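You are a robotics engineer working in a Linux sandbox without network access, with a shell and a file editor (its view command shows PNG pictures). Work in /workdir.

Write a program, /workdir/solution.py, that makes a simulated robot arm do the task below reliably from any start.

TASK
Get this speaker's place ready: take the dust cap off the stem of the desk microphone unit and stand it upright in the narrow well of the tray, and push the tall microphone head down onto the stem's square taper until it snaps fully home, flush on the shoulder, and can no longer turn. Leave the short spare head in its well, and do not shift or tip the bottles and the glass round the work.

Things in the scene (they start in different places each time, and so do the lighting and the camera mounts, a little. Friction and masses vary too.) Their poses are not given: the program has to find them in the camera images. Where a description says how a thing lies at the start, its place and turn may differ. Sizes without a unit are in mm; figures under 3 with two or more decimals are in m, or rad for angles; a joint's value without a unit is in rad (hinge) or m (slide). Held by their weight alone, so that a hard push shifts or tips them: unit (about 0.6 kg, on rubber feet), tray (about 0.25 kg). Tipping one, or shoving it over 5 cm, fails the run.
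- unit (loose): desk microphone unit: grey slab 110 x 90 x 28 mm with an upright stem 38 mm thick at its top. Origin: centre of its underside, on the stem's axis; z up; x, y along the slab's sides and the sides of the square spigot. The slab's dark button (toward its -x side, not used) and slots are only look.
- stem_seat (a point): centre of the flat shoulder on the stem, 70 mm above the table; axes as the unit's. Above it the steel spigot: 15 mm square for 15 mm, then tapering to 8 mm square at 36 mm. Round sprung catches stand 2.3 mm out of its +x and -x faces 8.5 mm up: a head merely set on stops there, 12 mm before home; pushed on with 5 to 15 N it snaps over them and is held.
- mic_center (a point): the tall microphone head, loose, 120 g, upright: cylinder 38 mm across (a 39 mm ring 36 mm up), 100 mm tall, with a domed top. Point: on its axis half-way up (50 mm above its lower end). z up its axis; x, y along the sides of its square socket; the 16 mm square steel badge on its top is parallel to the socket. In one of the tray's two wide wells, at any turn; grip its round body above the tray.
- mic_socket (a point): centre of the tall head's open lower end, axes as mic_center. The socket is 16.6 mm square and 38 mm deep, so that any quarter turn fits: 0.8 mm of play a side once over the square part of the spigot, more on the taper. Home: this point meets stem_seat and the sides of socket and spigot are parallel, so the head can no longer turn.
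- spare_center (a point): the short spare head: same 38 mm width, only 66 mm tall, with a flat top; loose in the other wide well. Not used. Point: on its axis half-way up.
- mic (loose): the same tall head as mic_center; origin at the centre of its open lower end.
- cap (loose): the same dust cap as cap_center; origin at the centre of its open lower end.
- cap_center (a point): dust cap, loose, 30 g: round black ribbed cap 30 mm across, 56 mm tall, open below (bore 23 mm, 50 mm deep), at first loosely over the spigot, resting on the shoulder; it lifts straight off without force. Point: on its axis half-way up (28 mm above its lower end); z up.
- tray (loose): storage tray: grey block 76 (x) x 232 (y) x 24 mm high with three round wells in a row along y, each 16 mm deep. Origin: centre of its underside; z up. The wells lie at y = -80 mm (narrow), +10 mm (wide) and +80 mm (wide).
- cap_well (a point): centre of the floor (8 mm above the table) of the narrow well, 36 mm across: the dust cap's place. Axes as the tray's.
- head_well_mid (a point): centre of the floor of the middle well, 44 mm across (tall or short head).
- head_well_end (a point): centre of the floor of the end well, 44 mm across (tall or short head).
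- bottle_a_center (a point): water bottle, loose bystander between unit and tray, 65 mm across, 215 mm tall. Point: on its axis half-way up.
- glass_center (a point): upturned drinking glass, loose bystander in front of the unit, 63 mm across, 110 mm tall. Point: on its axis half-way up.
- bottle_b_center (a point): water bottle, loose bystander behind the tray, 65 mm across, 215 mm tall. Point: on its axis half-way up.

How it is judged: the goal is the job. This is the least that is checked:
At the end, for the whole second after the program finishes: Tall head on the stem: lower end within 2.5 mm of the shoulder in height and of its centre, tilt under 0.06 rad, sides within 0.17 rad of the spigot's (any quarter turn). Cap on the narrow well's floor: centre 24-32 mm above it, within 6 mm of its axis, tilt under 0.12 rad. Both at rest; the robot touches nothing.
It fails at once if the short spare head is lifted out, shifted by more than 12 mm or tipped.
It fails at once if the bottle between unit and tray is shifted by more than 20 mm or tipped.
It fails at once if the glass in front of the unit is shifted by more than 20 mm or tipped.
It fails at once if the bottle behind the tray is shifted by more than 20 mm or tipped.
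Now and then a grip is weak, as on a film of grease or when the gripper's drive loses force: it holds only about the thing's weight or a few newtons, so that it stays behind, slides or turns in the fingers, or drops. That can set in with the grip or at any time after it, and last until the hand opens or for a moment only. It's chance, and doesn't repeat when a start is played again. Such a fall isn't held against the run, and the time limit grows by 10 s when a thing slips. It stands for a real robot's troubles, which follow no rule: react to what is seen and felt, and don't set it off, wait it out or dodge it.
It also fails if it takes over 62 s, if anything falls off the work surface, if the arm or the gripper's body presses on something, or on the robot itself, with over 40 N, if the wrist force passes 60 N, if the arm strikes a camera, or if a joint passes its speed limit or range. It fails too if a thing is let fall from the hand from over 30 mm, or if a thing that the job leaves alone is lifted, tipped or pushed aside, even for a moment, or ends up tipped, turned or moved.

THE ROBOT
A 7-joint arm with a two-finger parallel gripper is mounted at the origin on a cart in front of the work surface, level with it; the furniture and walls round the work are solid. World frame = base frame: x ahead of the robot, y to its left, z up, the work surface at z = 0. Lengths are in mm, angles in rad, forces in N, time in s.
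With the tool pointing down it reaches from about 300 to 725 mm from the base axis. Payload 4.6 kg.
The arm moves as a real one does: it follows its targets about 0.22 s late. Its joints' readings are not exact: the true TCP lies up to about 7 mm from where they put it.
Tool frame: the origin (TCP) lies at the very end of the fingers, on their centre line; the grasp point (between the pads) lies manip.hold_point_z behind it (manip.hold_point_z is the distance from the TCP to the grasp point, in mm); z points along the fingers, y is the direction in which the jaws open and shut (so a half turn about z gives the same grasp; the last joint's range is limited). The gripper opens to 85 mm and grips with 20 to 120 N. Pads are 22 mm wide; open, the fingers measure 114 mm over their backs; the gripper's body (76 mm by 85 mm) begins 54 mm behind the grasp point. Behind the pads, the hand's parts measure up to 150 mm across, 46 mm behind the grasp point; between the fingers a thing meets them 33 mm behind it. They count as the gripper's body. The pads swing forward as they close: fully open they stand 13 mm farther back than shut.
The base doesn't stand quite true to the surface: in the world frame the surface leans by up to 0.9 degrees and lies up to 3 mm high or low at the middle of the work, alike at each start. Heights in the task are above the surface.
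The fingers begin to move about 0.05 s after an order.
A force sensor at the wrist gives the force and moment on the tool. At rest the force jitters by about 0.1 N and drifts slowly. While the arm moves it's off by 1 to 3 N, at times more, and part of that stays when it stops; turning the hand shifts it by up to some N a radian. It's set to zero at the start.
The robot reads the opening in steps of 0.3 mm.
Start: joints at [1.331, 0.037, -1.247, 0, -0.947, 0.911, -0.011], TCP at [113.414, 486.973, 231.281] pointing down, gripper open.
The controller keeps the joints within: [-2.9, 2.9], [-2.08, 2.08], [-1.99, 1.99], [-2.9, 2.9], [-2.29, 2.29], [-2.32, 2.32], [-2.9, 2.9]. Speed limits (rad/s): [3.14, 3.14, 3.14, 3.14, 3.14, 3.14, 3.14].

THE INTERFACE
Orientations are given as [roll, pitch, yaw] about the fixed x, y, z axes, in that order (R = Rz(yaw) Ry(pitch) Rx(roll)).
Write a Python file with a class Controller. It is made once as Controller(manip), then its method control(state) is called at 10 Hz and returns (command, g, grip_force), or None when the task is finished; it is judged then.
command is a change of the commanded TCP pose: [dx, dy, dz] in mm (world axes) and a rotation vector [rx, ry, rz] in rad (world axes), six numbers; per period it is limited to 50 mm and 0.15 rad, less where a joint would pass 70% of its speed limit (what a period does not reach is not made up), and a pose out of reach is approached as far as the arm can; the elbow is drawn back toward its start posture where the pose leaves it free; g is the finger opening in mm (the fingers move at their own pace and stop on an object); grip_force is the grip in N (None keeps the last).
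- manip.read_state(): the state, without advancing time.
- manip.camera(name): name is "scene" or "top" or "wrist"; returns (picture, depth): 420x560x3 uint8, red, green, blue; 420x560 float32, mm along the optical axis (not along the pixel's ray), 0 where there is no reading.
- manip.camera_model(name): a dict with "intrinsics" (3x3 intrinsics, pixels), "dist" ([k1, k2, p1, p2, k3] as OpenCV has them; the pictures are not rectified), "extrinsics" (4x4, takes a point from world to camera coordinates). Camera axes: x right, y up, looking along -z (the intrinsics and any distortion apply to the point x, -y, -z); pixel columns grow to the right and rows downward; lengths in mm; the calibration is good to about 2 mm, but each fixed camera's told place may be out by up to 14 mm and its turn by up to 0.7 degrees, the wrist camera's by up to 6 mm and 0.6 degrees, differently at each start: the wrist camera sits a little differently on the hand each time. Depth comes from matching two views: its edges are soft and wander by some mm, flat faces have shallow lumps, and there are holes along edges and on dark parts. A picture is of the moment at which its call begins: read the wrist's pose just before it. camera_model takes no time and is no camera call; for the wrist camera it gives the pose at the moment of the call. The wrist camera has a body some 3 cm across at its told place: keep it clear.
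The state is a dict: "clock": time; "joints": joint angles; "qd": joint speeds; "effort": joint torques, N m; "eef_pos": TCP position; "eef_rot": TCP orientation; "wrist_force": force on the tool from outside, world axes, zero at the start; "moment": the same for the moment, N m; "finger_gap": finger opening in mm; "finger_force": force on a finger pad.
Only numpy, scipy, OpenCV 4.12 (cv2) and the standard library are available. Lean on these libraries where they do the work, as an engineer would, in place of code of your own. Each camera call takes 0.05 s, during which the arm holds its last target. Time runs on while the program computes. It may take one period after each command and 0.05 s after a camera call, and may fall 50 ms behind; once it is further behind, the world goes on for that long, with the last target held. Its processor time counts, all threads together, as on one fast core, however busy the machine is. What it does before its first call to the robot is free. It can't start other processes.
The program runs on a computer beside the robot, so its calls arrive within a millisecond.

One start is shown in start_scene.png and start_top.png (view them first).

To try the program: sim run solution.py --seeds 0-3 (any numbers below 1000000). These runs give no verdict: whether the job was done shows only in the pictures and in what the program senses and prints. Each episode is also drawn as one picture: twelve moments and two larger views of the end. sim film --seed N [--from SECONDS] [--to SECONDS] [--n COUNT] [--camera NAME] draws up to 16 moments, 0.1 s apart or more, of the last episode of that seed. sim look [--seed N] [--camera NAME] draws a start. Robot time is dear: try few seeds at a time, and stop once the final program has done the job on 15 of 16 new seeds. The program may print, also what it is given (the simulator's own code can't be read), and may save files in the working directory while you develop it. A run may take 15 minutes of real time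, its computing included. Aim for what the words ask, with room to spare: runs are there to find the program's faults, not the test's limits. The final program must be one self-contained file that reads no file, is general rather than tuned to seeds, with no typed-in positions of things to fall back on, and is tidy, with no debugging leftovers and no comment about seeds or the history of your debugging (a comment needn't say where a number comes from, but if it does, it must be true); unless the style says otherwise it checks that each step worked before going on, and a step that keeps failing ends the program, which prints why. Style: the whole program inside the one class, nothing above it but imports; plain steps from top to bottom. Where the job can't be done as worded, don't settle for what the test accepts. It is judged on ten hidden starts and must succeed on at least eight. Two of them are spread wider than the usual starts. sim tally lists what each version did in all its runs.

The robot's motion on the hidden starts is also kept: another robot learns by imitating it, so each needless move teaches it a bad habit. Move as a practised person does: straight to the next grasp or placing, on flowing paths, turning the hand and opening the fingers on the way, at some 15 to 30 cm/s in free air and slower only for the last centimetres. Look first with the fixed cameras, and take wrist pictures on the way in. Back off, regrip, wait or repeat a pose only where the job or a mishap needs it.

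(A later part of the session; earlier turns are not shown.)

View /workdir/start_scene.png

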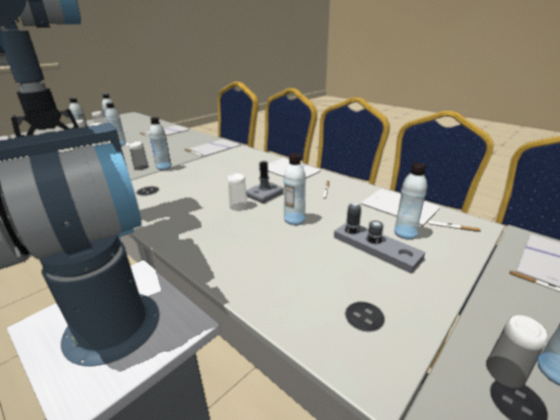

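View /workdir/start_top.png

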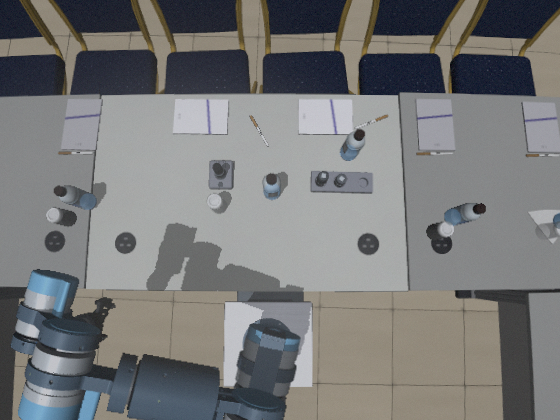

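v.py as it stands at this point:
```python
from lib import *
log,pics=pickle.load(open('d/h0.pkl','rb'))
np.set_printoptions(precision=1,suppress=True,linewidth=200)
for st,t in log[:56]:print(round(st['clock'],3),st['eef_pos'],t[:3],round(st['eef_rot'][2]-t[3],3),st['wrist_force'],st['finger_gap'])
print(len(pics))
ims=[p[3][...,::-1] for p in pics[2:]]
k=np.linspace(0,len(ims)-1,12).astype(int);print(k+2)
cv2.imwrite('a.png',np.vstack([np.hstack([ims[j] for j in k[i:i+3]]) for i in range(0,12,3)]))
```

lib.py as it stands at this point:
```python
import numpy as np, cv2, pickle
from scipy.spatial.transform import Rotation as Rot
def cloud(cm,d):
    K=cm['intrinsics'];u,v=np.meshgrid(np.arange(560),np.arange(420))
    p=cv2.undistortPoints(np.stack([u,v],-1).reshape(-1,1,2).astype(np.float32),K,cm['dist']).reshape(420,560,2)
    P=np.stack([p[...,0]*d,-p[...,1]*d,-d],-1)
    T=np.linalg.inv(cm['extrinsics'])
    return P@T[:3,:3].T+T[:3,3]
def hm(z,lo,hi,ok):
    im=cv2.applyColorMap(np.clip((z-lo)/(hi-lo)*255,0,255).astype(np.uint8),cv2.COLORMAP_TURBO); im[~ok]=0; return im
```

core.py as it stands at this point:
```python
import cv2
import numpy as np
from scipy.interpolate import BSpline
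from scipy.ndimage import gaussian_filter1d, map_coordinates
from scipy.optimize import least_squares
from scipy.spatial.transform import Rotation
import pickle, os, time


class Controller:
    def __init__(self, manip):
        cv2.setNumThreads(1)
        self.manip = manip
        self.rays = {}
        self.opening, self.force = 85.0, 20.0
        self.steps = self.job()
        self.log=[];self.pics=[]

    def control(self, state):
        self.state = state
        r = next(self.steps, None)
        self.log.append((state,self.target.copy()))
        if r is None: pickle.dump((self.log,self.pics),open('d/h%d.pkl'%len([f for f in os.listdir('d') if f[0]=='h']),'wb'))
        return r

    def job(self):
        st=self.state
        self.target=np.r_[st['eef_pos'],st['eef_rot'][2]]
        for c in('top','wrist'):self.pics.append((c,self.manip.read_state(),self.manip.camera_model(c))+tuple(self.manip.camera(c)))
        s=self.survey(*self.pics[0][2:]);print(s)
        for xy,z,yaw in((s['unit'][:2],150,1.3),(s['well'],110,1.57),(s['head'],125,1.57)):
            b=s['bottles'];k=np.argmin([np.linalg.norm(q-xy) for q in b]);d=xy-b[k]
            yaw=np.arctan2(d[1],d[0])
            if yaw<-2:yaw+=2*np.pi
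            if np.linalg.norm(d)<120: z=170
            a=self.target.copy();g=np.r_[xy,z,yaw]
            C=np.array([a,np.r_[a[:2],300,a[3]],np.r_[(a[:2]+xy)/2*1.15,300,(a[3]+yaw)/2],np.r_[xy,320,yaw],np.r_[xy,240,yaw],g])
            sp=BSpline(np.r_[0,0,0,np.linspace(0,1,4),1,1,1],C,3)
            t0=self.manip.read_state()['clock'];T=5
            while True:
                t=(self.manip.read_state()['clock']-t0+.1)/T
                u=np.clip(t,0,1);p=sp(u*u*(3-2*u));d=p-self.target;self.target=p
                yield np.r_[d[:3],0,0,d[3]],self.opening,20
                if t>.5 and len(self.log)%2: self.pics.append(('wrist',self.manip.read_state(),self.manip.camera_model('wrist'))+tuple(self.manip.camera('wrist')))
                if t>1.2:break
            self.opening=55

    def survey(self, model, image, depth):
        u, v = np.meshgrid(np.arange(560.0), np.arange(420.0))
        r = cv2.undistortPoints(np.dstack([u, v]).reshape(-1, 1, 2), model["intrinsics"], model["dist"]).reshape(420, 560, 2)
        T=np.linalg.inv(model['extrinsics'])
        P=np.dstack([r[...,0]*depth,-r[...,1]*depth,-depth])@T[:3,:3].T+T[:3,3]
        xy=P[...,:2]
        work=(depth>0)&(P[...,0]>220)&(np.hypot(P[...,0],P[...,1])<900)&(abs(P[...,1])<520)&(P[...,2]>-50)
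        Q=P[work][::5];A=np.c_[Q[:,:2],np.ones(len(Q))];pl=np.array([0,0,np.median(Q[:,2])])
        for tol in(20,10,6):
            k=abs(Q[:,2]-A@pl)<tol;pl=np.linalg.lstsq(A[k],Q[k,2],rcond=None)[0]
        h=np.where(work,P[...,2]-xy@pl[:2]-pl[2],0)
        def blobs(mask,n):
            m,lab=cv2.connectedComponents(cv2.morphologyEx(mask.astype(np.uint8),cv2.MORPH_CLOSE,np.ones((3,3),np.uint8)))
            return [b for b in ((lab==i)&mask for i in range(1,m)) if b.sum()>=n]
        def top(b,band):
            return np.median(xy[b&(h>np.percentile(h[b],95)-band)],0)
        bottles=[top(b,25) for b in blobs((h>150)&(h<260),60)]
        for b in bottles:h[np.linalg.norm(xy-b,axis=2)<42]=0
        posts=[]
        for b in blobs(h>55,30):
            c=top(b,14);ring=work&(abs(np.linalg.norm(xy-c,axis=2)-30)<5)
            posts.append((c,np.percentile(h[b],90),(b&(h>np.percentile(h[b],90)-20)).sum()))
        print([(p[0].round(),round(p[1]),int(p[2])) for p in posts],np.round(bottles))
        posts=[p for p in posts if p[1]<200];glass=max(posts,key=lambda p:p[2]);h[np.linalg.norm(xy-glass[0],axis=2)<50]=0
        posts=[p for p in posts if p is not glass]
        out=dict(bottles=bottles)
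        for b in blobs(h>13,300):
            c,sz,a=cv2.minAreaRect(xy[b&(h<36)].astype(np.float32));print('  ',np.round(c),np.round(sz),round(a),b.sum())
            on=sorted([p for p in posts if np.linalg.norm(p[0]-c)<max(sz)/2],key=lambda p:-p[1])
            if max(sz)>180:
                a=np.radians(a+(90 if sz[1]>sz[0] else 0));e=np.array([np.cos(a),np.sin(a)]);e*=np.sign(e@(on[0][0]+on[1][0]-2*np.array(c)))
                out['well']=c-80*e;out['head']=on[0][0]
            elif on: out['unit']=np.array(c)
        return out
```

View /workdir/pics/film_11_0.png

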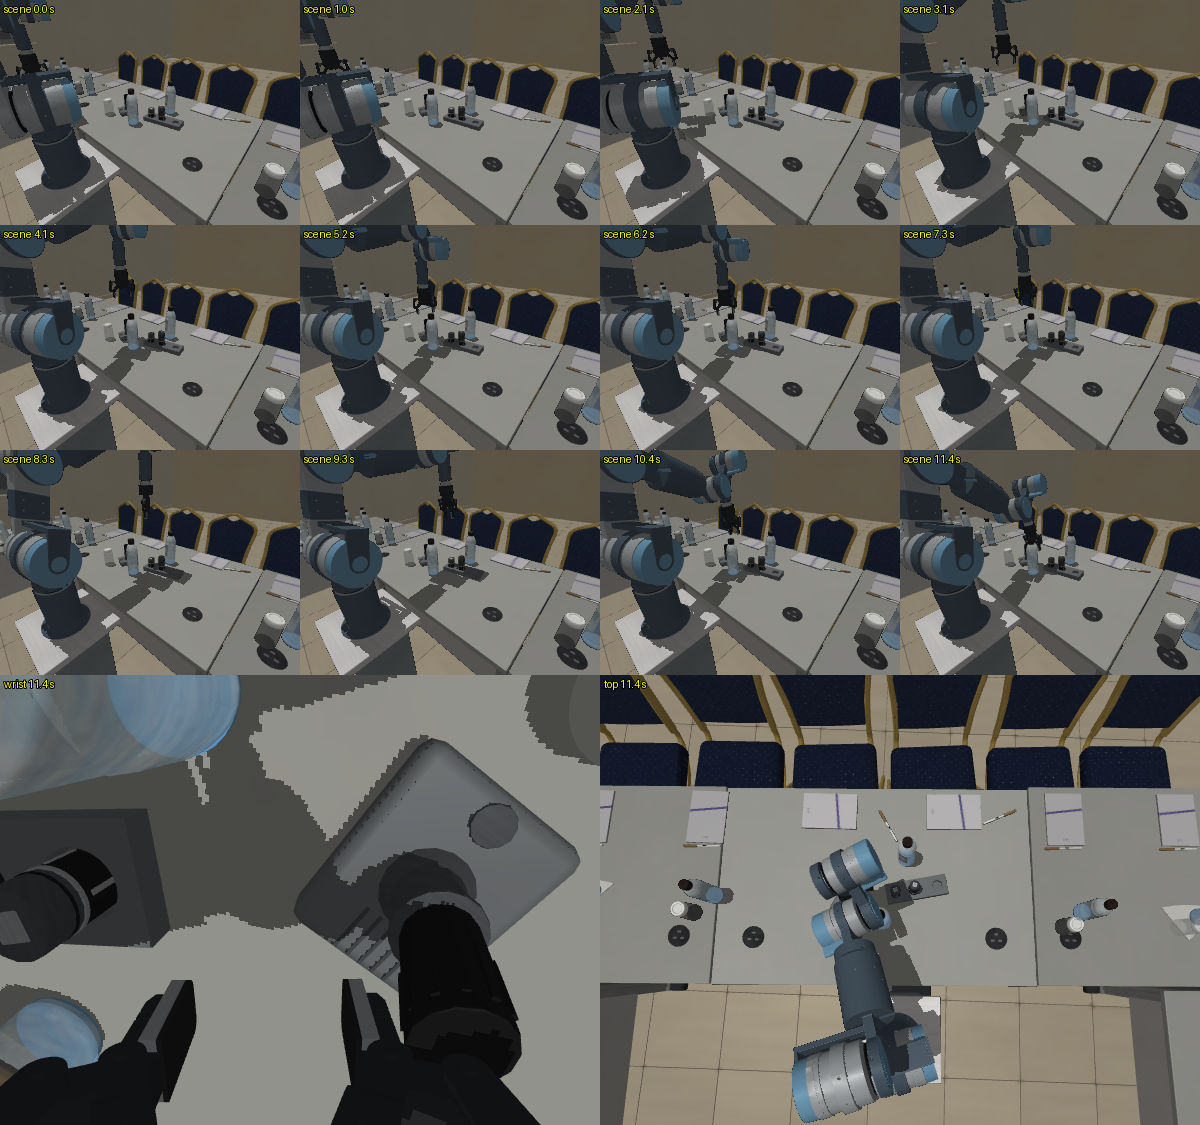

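```bash
cd /workdir; sed -i 's/^            if yaw<-2:yaw+=2\*np.pi/            yaw=(1.2,-0.6,-1.4)[len(self.pics)>5 and 1+(z==125)]/; s/^            if np.linalg.norm(d)<120: z=170/            if z==125:z=135/' core.py; sim run core.py --seeds 0; python3 v.py
```

View /workdir/a.png

```text
seed 0: stopped at 18.52 s: the program stopped with an error, or used up its computing time (18.52 s, 0.12 s of it while the program computed)
  peaks (forces smoothed over 0.04 s; joint_speed as a share of its limit): {'wrist_N': 0.57, 'joint_speed': 0.2}
  printed:
    Traceback (most recent call last):
      File "/workdir/core.py", line 23, in control
        if r is None: pickle.dump((self.log,self.pics),open('d/h%d.pkl'%len([f for f in os.listdir('d') if f[0]=='h']),'wb'))
                      ~~~~~~~~~~~^^^^^^^^^^^^^^^^^^^^^^^^^^^^^^^^^^^^^^^^^^^^^^^^^^^^^^^^^^^^^^^^^^^^^^^^^^^^^^^^^^^^^^^^^^^^
    OSError: [Errno 27] File too large
    [(array([547., -60.]), 107, 66), (array([539.,   7.]), 75, 96), (array([503., 190.]), 123, 52), (array([408., 261.]), 109, 179), (array([243., 449.]), 645, 1045)] [[669. -37.]
     [430.  53.]]
       [551. -71.] [ 90. 237.] 9 1274
       [504. 192.] [ 97. 113.] 63 713
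       [0. 0.] [0. 0.] 0 1380
    {'bottles': [array([669.48798652, -36.77848214]), array([430.45772269,  53.11663274])], 'well': array([ 563.36444351, -150.1811901 ]), 'head': array([547.01901655, -60.24487178]), 'unit': array([503.69219971, 191.95544434])}
seed 0 drawn, picture: /workdir/pics/film_12_0.png
1 run
Traceback (most recent call last):
  File "/workdir/v.py", line 2, in <module>
    log,pics=pickle.load(open('d/h0.pkl','rb'))
             ~~~~~~~~~~~^^^^^^^^^^^^^^^^^^^^^^^
_pickle.UnpicklingError: pickle data was truncated
```

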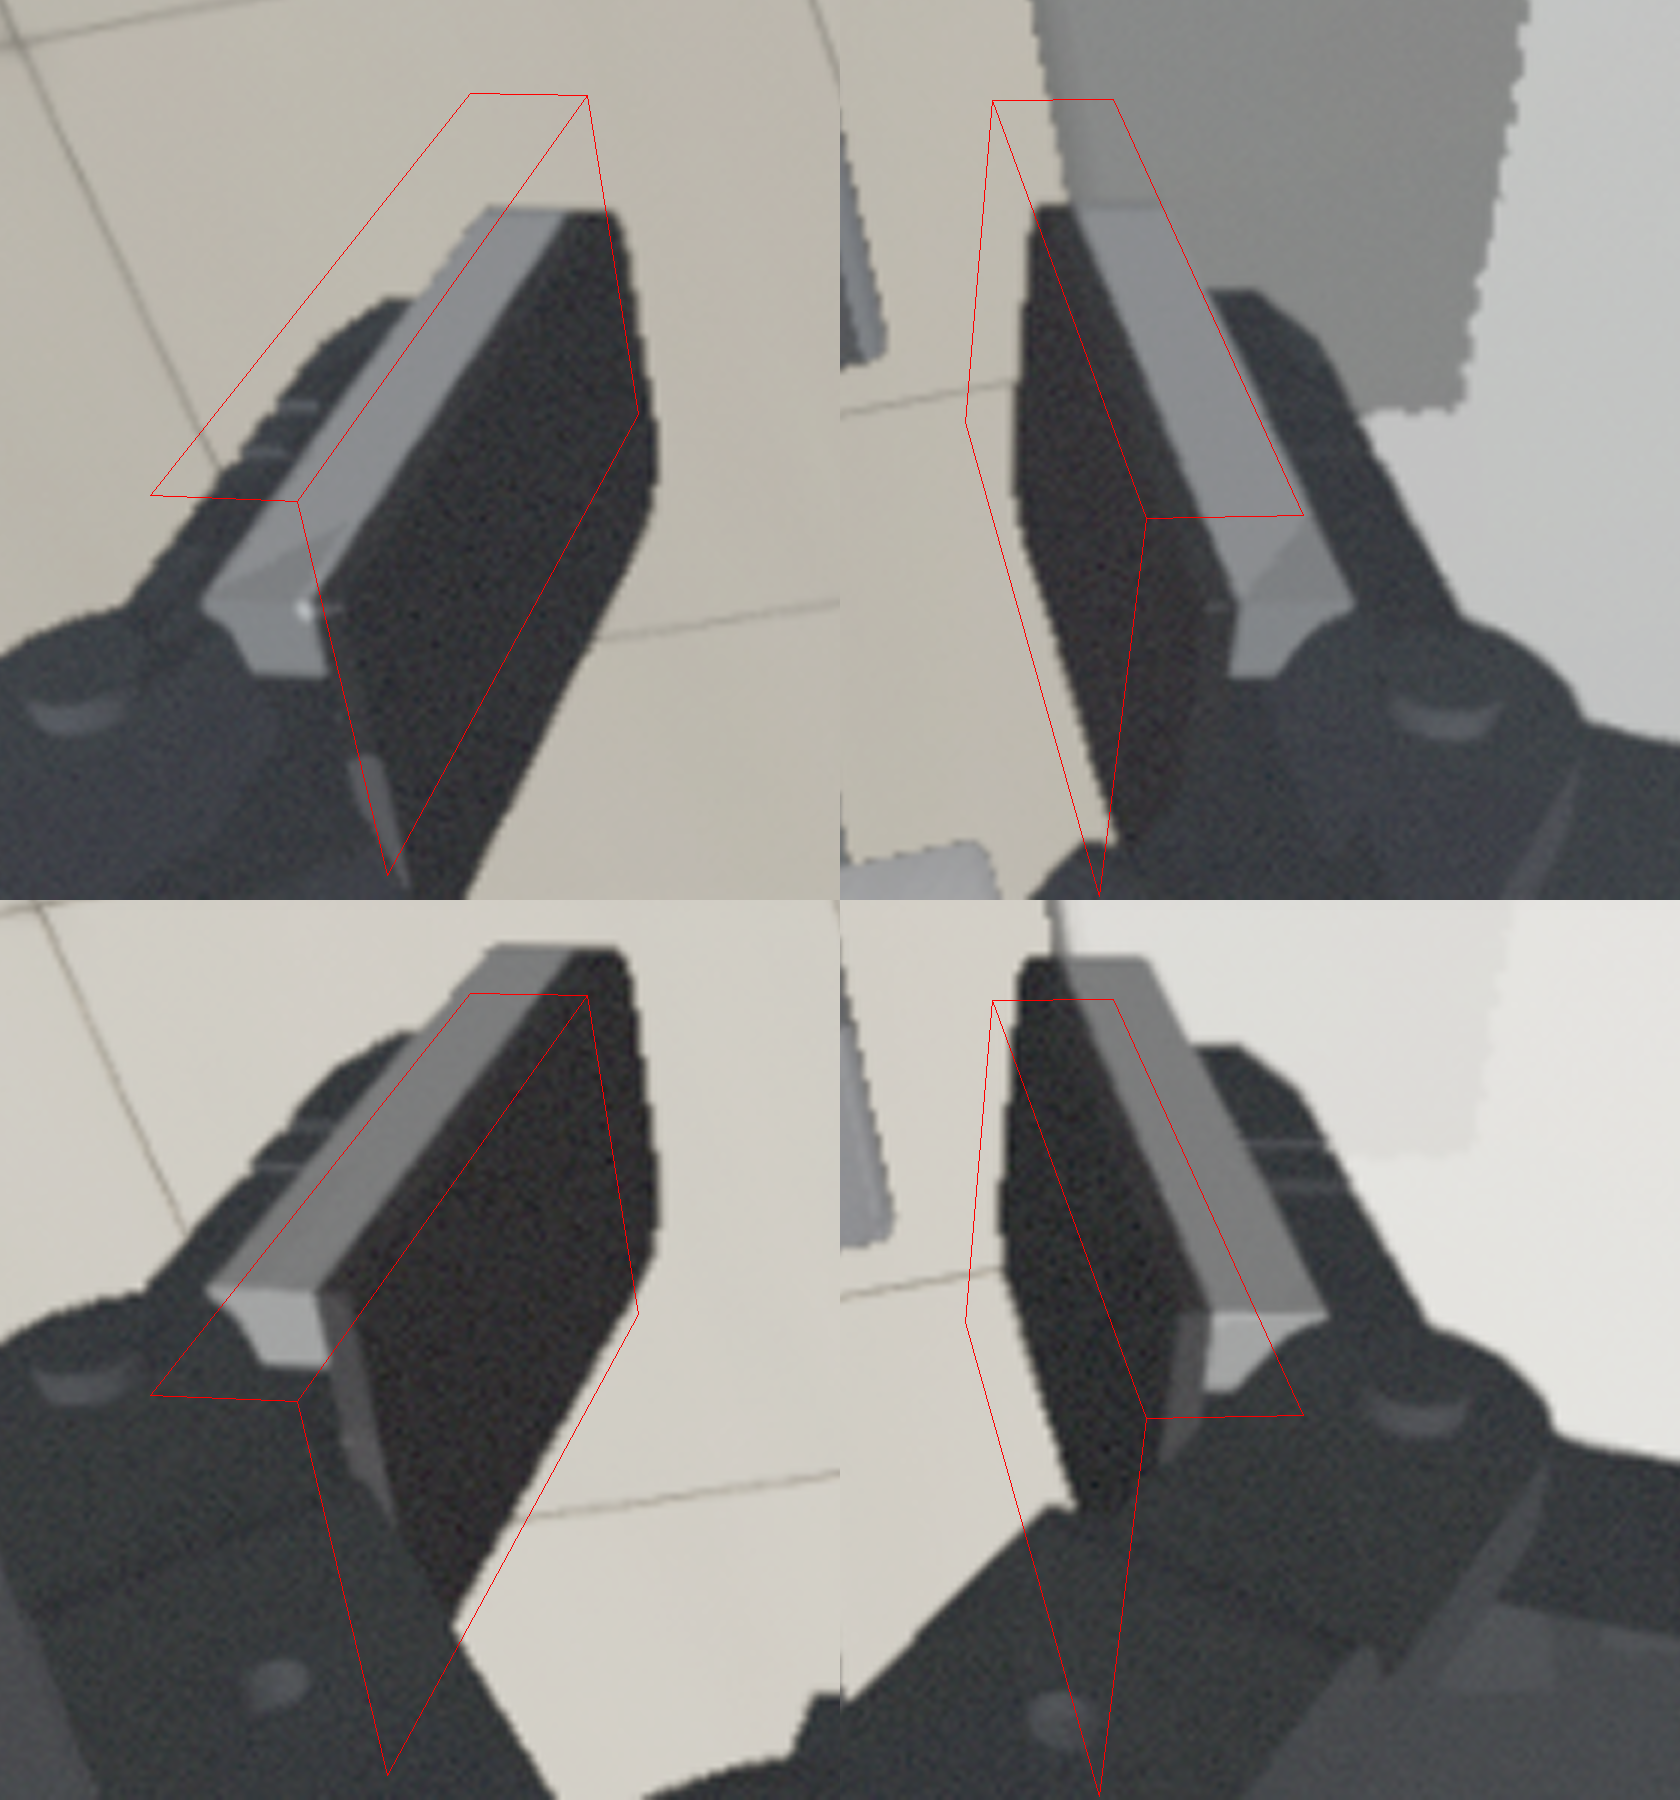

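```bash
cd /workdir; ls -la d/h0.pkl; cat > salv.py <<'E'
import pickle,numpy as np
u=pickle._Unpickler(open('d/h0.pkl','rb'))
try:u.load()
except Exception as e:print(repr(e))
v=list(u.memo.values())
log=[x for x in v if isinstance(x,list) and len(x)>100][0]
pics=[x for x in v if isinstance(x,tuple) and len(x)==5 and isinstance(x[0],str)]
print(len(log),len(pics));pickle.dump((log,pics),open('d/h0.pkl','wb'))
E
cp d/h0.pkl /tmp/; python3 salv.py && python3 v.py
```

```text
-rw-r--r-- 1 agent agent 67108864 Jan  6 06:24 d/h0.pkl
EOFError()
163 40
0.0 [113.3 486.8 231.1] [113.3 486.8 231.8] 0.0 [0. 0. 0.] 85.43999999999998
0.325 [113.4 486.9 231.1] [113.4 486.8 233.9] 0.0 [-0.   0.1 -0. ] 84.90599999999999
0.425 [113.4 486.9 231.2] [113.7 486.7 237.3] 0.0 [-0.2 -0.  -0.1] 84.90599999999999
0.525 [113.4 486.9 232.3] [114.4 486.4 241.7] 0.0 [-0.1 -0.  -0.7] 84.90599999999999
0.625 [113.4 487.1 234.9] [115.8 485.8 247. ] 0.001 [-0.4  0.2 -0.5] 84.90599999999999
0.725 [113.8 487.2 238.2] [118.2 484.8 252.9] 0.001 [-0.4 -0.3 -0.4] 84.90599999999999
0.825 [114.7 487.  242.4] [122.  483.3 259.1] 0.002 [-0.5 -0.  -0.2] 84.90599999999999
0.925 [116.2 486.1 247.3] [127.3 481.  265.5] 0.003 [-0.2 -0.  -0.7] 84.90599999999999
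1.025 [118.8 485.  252.9] [134.6 477.9 271.7] 0.005 [ 0.7  0.5 -0.4] 84.90599999999999
1.125 [122.6 483.4 258.9] [143.9 473.9 277.6] 0.006 [-0.4  0.4 -0.2] 84.90599999999999
1.225 [128.1 481.1 265.1] [155.4 468.8 283.1] 0.008 [-0.   0.2  0. ] 84.90599999999999
1.325 [135.3 478.  271. ] [169.1 462.6 287.9] 0.01 [-0.8  0.3 -0.3] 84.90599999999999
1.425 [144.5 474.  276.5] [185.1 455.2 292. ] 0.012 [-0.2  0.1 -1. ] 84.90599999999999
1.525 [155.9 469.1 282. ] [203.1 446.6 295.3] 0.015 [-0.8  0.6  0.2] 84.90599999999999
1.625 [169.4 463.  286.9] [222.9 436.7 297.9] 0.017 [-0.2  0.7  0.9] 84.90599999999999
1.725 [185.1 455.8 291. ] [244.2 425.7 299.8] 0.019 [ 0.1  0.8 -0.3] 84.90599999999999
1.825 [202.7 447.4 294.5] [266.4 413.6 301.2] 0.02 [-0.2  0.4  0.1] 84.90599999999999
1.925 [222.1 437.8 297.6] [289.1 400.4 302.2] 0.022 [0.9 0.6 0.1] 84.90599999999999
2.025 [242.6 426.6 299.7] [311.6 386.4 303. ] 0.023 [ 0.4  0.4 -0.4] 84.90599999999999
2.125 [264.3 414.7 301.2] [333.2 371.7 303.9] 0.023 [-0.7  0.4  0.2] 84.90599999999999
2.225 [286.5 401.9 302.4] [353.7 356.4 304.9] 0.023 [-0.5 -0.   0.4] 84.90599999999999
2.325 [308.6 388.1 303.4] [372.8 340.8 305.9] 0.023 [0.4 1.  0.4] 84.90599999999999
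2.425 [330.  373.6 304.3] [390.5 325.  306.7] 0.022 [ 0.3  0.3 -0.7] 84.90599999999999
2.525 [350.3 358.5 305.3] [406.8 309.4 307.3] 0.021 [-0.6 -0.2 -0.1] 84.90599999999999
2.625 [369.5 343.  306.2] [421.7 294.1 307.5] 0.02 [ 0.7 -0.4 -0. ] 84.90599999999999
2.725 [387.3 327.4 307. ] [435.1 279.5 307.2] 0.019 [ 1.   0.7 -1.3] 84.90599999999999
2.825 [403.8 311.8 307.5] [447.  265.6 306.4] 0.018 [0.3 0.5 0.1] 84.90599999999999
2.925 [418.7 296.6 307.7] [462.3 246.8 303.7] 0.019 [ 1.6 -0.2 -0.1] 84.90599999999999
3.075 [437.3 276.2 307.2] [470.7 235.8 301. ] 0.014 [0.5 0.8 0.5] 84.90599999999999
3.175 [448.3 263.3 306.1] [481.  222.2 295.1] 0.015 [ 0.2 -0.2 -0.5] 84.90599999999999
3.325 [462.8 245.1 303.1] [486.4 215.  290. ] 0.01 [ 1.3 -0.7 -0.1] 84.90599999999999
3.425 [471.1 235.  300.6] [492.6 206.7 280.7] 0.01 [ 0.3 -0.1  0.6] 84.90599999999999
3.575 [481.5 221.9 294.2] [495.7 202.6 273.3] 0.006 [ 0.7 -0.4  0. ] 84.90599999999999
3.675 [486.7 215.1 288.7] [499.  198.2 260.6] 0.006 [ 0.1 -0.3  0.1] 84.90599999999999
3.825 [492.7 206.9 278.7] [500.5 196.2 251.2] 0.004 [ 1.  -0.3  0.3] 84.90599999999999
3.925 [495.8 203.1 271.1] [502.1 194.1 236.2] 0.003 [ 0.4  0.1 -0. ] 84.90599999999999
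4.075 [498.9 198.5 257.7] [502.7 193.3 225.7] 0.002 [ 0.8 -0.4  0.6] 84.90599999999999
4.175 [500.6 196.7 248.6] [503.3 192.5 209.9] 0.001 [ 0.6 -0.7  0.5] 84.90599999999999
4.325 [502.  194.5 233.6] [503.5 192.2 199.5] 0.001 [ 0.2 -0.1  0.1] 84.90599999999999
4.425 [502.9 193.8 223.6] [503.6 192.  184.7] 0.001 [ 0.1 -0.1  0.2] 84.90599999999999
4.575 [503.2 192.9 207.7] [503.7 192.  175.7] 0.0 [ 0.6  0.  -0.2] 84.90599999999999
4.675 [503.7 192.7 197.9] [503.7 192.  164.3] 0.0 [ 0.6 -0.7 -0.1] 84.90599999999999
4.825 [503.7 192.3 183.6] [503.7 192.  158.3] 0.0 [ 0.6 -0.1 -0.4] 84.90599999999999
4.925 [504.  192.3 175.5] [503.7 192.  152.1] 0.0 [ 0.8 -0.1  0.4] 84.90599999999999
5.075 [503.8 192.2 164.2] [503.7 192.  150.2] 0.0 [ 0.7 -0.5 -0.6] 84.90599999999999
5.175 [503.9 192.2 158.8] [503.7 192.  150. ] 0.0 [ 0.4 -0.9 -0.3] 84.90599999999999
5.325 [503.8 192.2 153.1] [503.7 192.  150. ] 0.0 [ 0.7 -0.1 -0.4] 84.90599999999999
5.425 [503.8 192.2 151.6] [503.7 192.  150. ] 0.0 [ 0.6 -0.1 -0.1] 84.90599999999999
5.575 [503.8 192.2 150.7] [503.7 192.  150. ] 0.0 [ 0.7 -0.1 -0.1] 84.90599999999999
5.675 [503.8 192.1 150.4] [503.7 192.  150. ] 0.0 [ 0.9 -0.1  0.2] 84.90599999999999
5.825 [503.8 192.1 150.3] [503.7 192.  150. ] -0.0 [ 0.6 -0.2  0. ] 84.90599999999999
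5.925 [503.8 192.1 150.3] [503.7 192.  150. ] -0.0 [ 0.8 -0.   0.2] 84.90599999999999
6.075 [503.9 192.1 150.3] [503.7 192.  150. ] -0.0 [ 0.6 -0.2  0.2] 84.90599999999999
6.175 [503.9 192.2 150.3] [503.7 192.  150. ] -0.0 [ 0.6 -0.1  0.1] 84.90599999999999
6.325 [503.9 192.2 150.2] [503.7 192.  151.6] 0.0 [ 0.6 -0.3  0.2] 84.90599999999999
6.425 [503.9 192.2 150.2] [503.7 191.9 156.2] 0.0 [ 0.6 -0.1 -0.1] 79.566
40
[ 2  5  8 12 15 18 22 25 28 32 35 39]
```

View /workdir/a.png

View /workdir/pics/film_12_0.png

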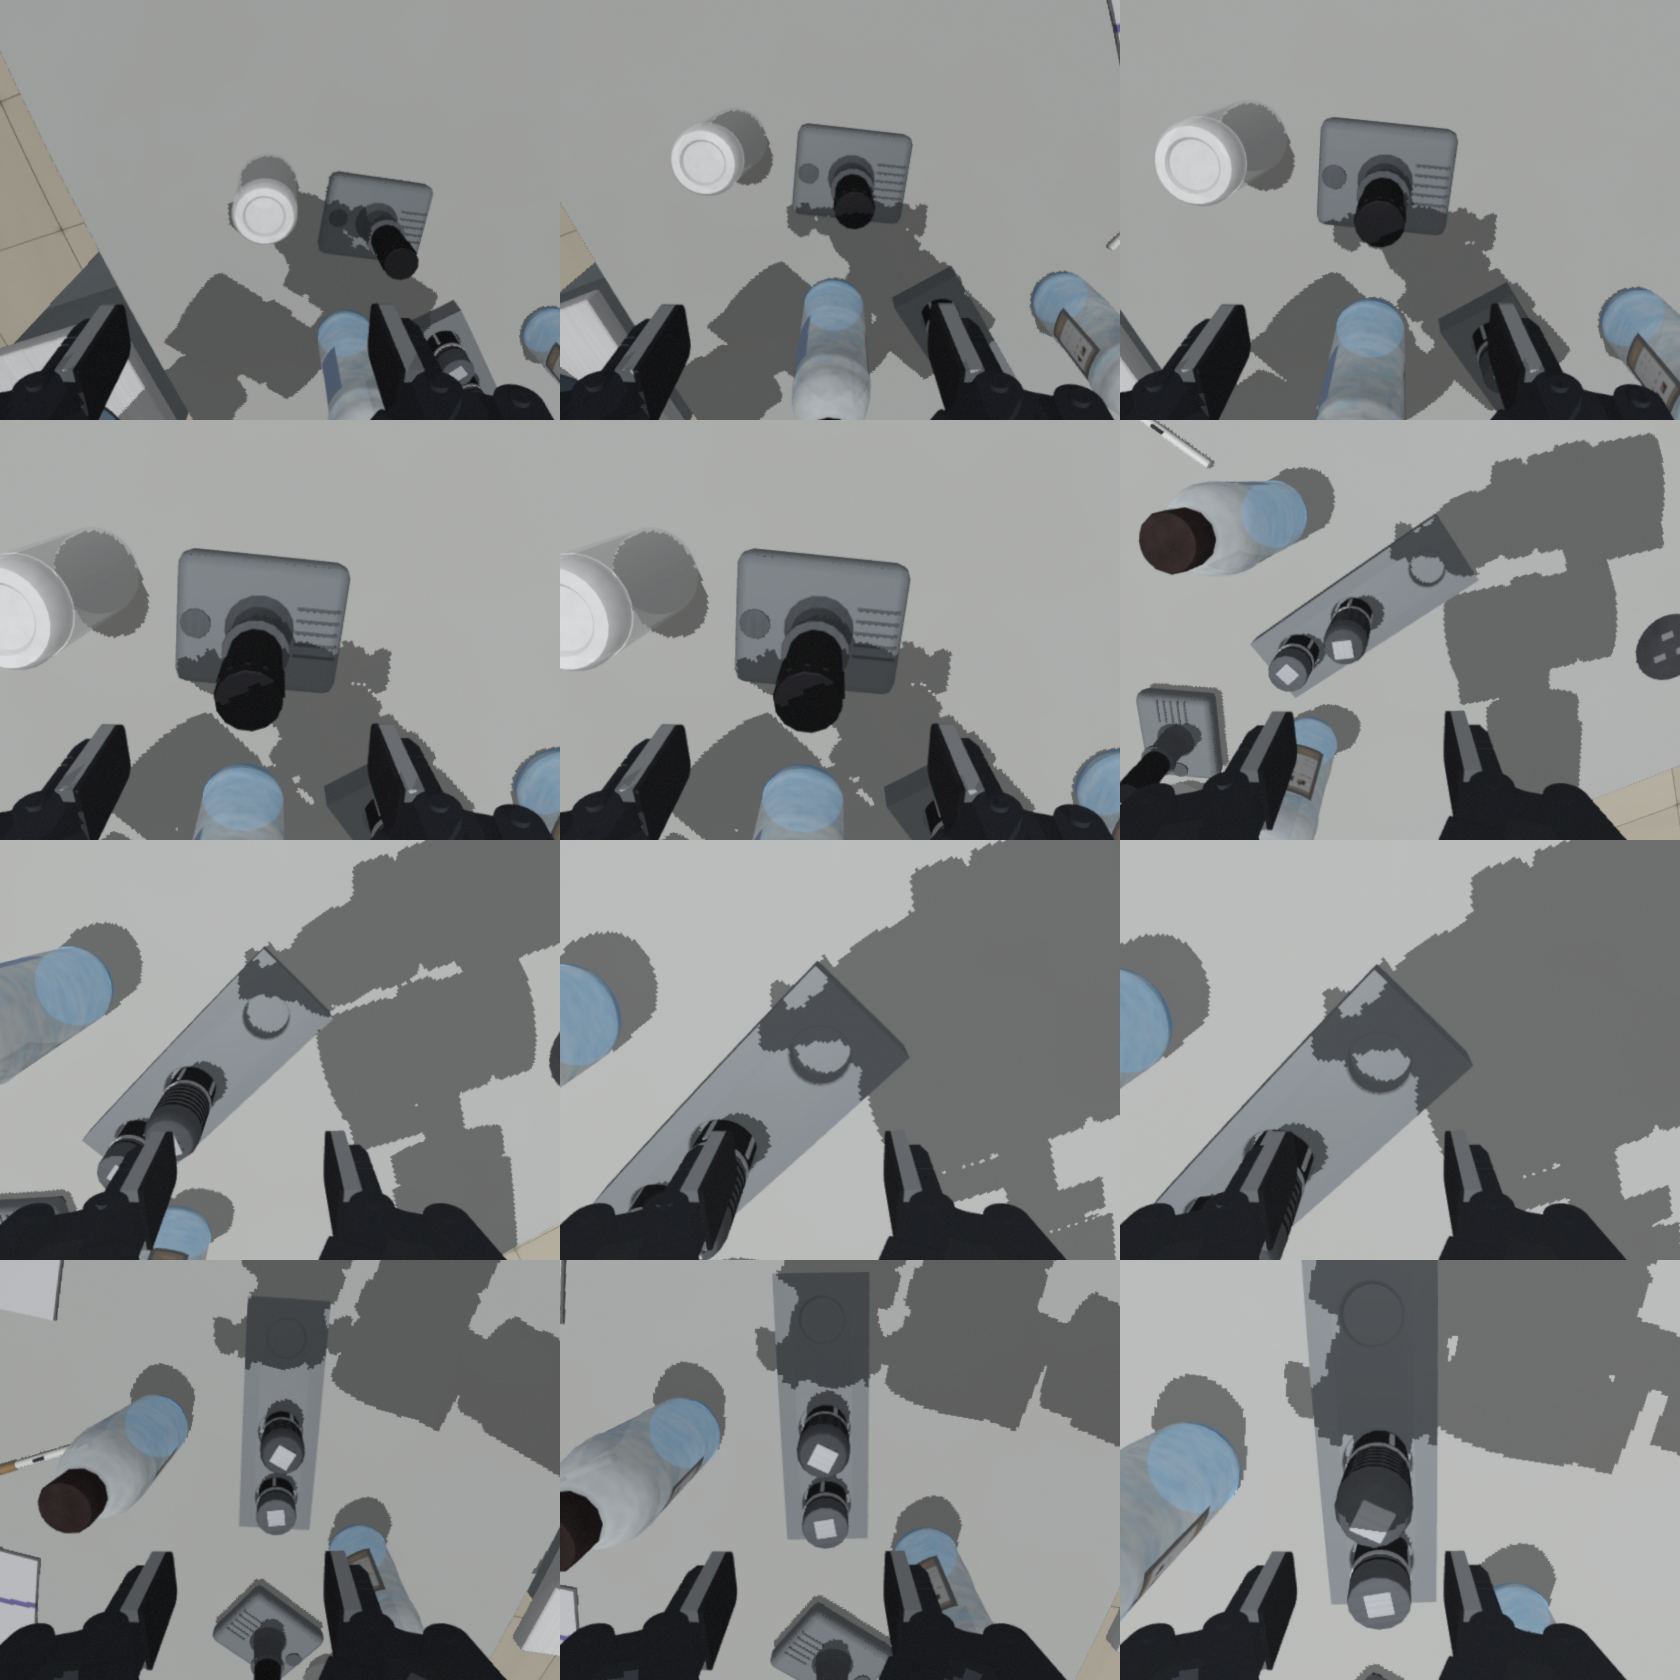

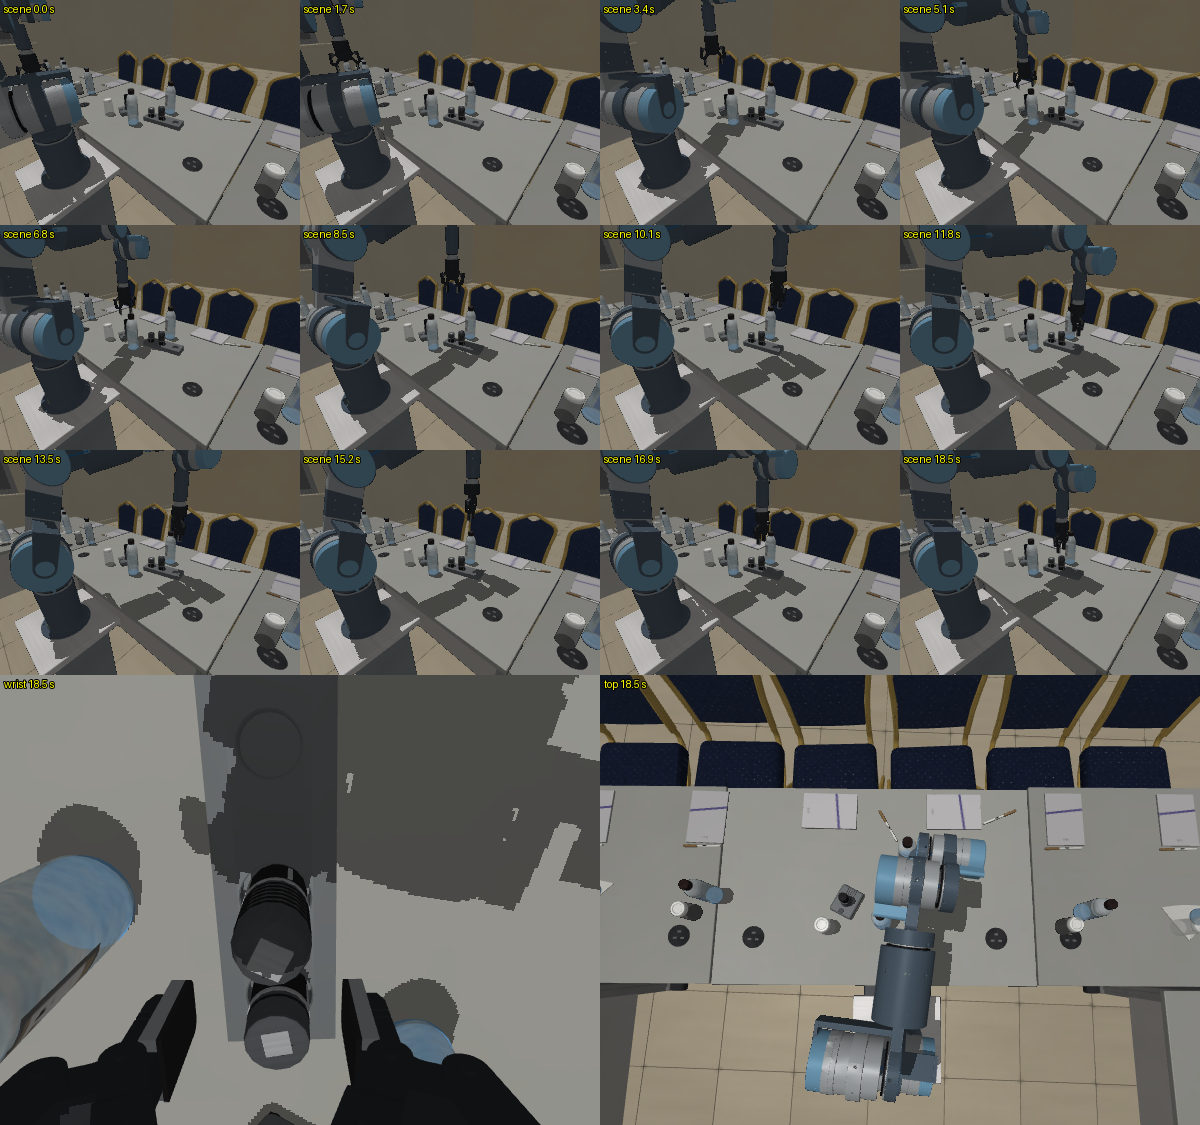

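```bash
cd /workdir; cat > v.py <<'E'
from lib import *
log,pics=pickle.load(open('d/h0.pkl','rb'))
rows=[]
for j,(x0,y0) in ((12,(150,110)),(26,(150,100)),(39,(140,150)),(37,(140,130))):
    _,st,cm,im,d=pics[j];P=cloud(cm,d);print(st['eef_pos'])
    k=(d>0)&(abs(P[...,2]-np.median(P[...,2]))<6);Q=P[k];A=np.c_[Q[:,:2]-st['eef_pos'][:2],np.ones(len(Q))];pl=np.linalg.lstsq(A,Q[:,2],rcond=None)[0];print(pl,(Q[:,2]-A@pl).std())
    h=P[...,2]-(P[...,:2]-st['eef_pos'][:2])@pl[:2]-pl[2]
    g=(255*(im[...,::-1]/255)**.6).astype(np.uint8)
    rows.append(np.hstack([cv2.resize(a[y0:y0+210,x0:x0+260],None,fx=2.2,fy=2.2,interpolation=cv2.INTER_CUBIC) for a in (g,hm(h,-5,35,d>0),hm(h,20,135,d>0))]))
cv2.imwrite('a.png',np.vstack(rows))
E
python3 v.py
```

View /workdir/a.png

```text
[503.7751279  192.17110179 151.5527652 ]
[-2.96683268e-03 -1.29670316e-03  6.17754198e+00] 0.8438799350453409
[ 563.45458905 -150.03173694  112.08043755]
[ 7.37140897e-03 -7.82183392e-05  6.98220023e+00] 0.7780420070334638
[547.18790317 -60.11339487 145.1482209 ]
[ 1.39932959e-02 -2.40308278e-03  6.76742037e+00] 0.8943676755086833
[547.18329018 -60.2131089  189.91117412]
[ 1.38105872e-02 -2.28034792e-03  6.94376412e+00] 0.9246575067205824
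```

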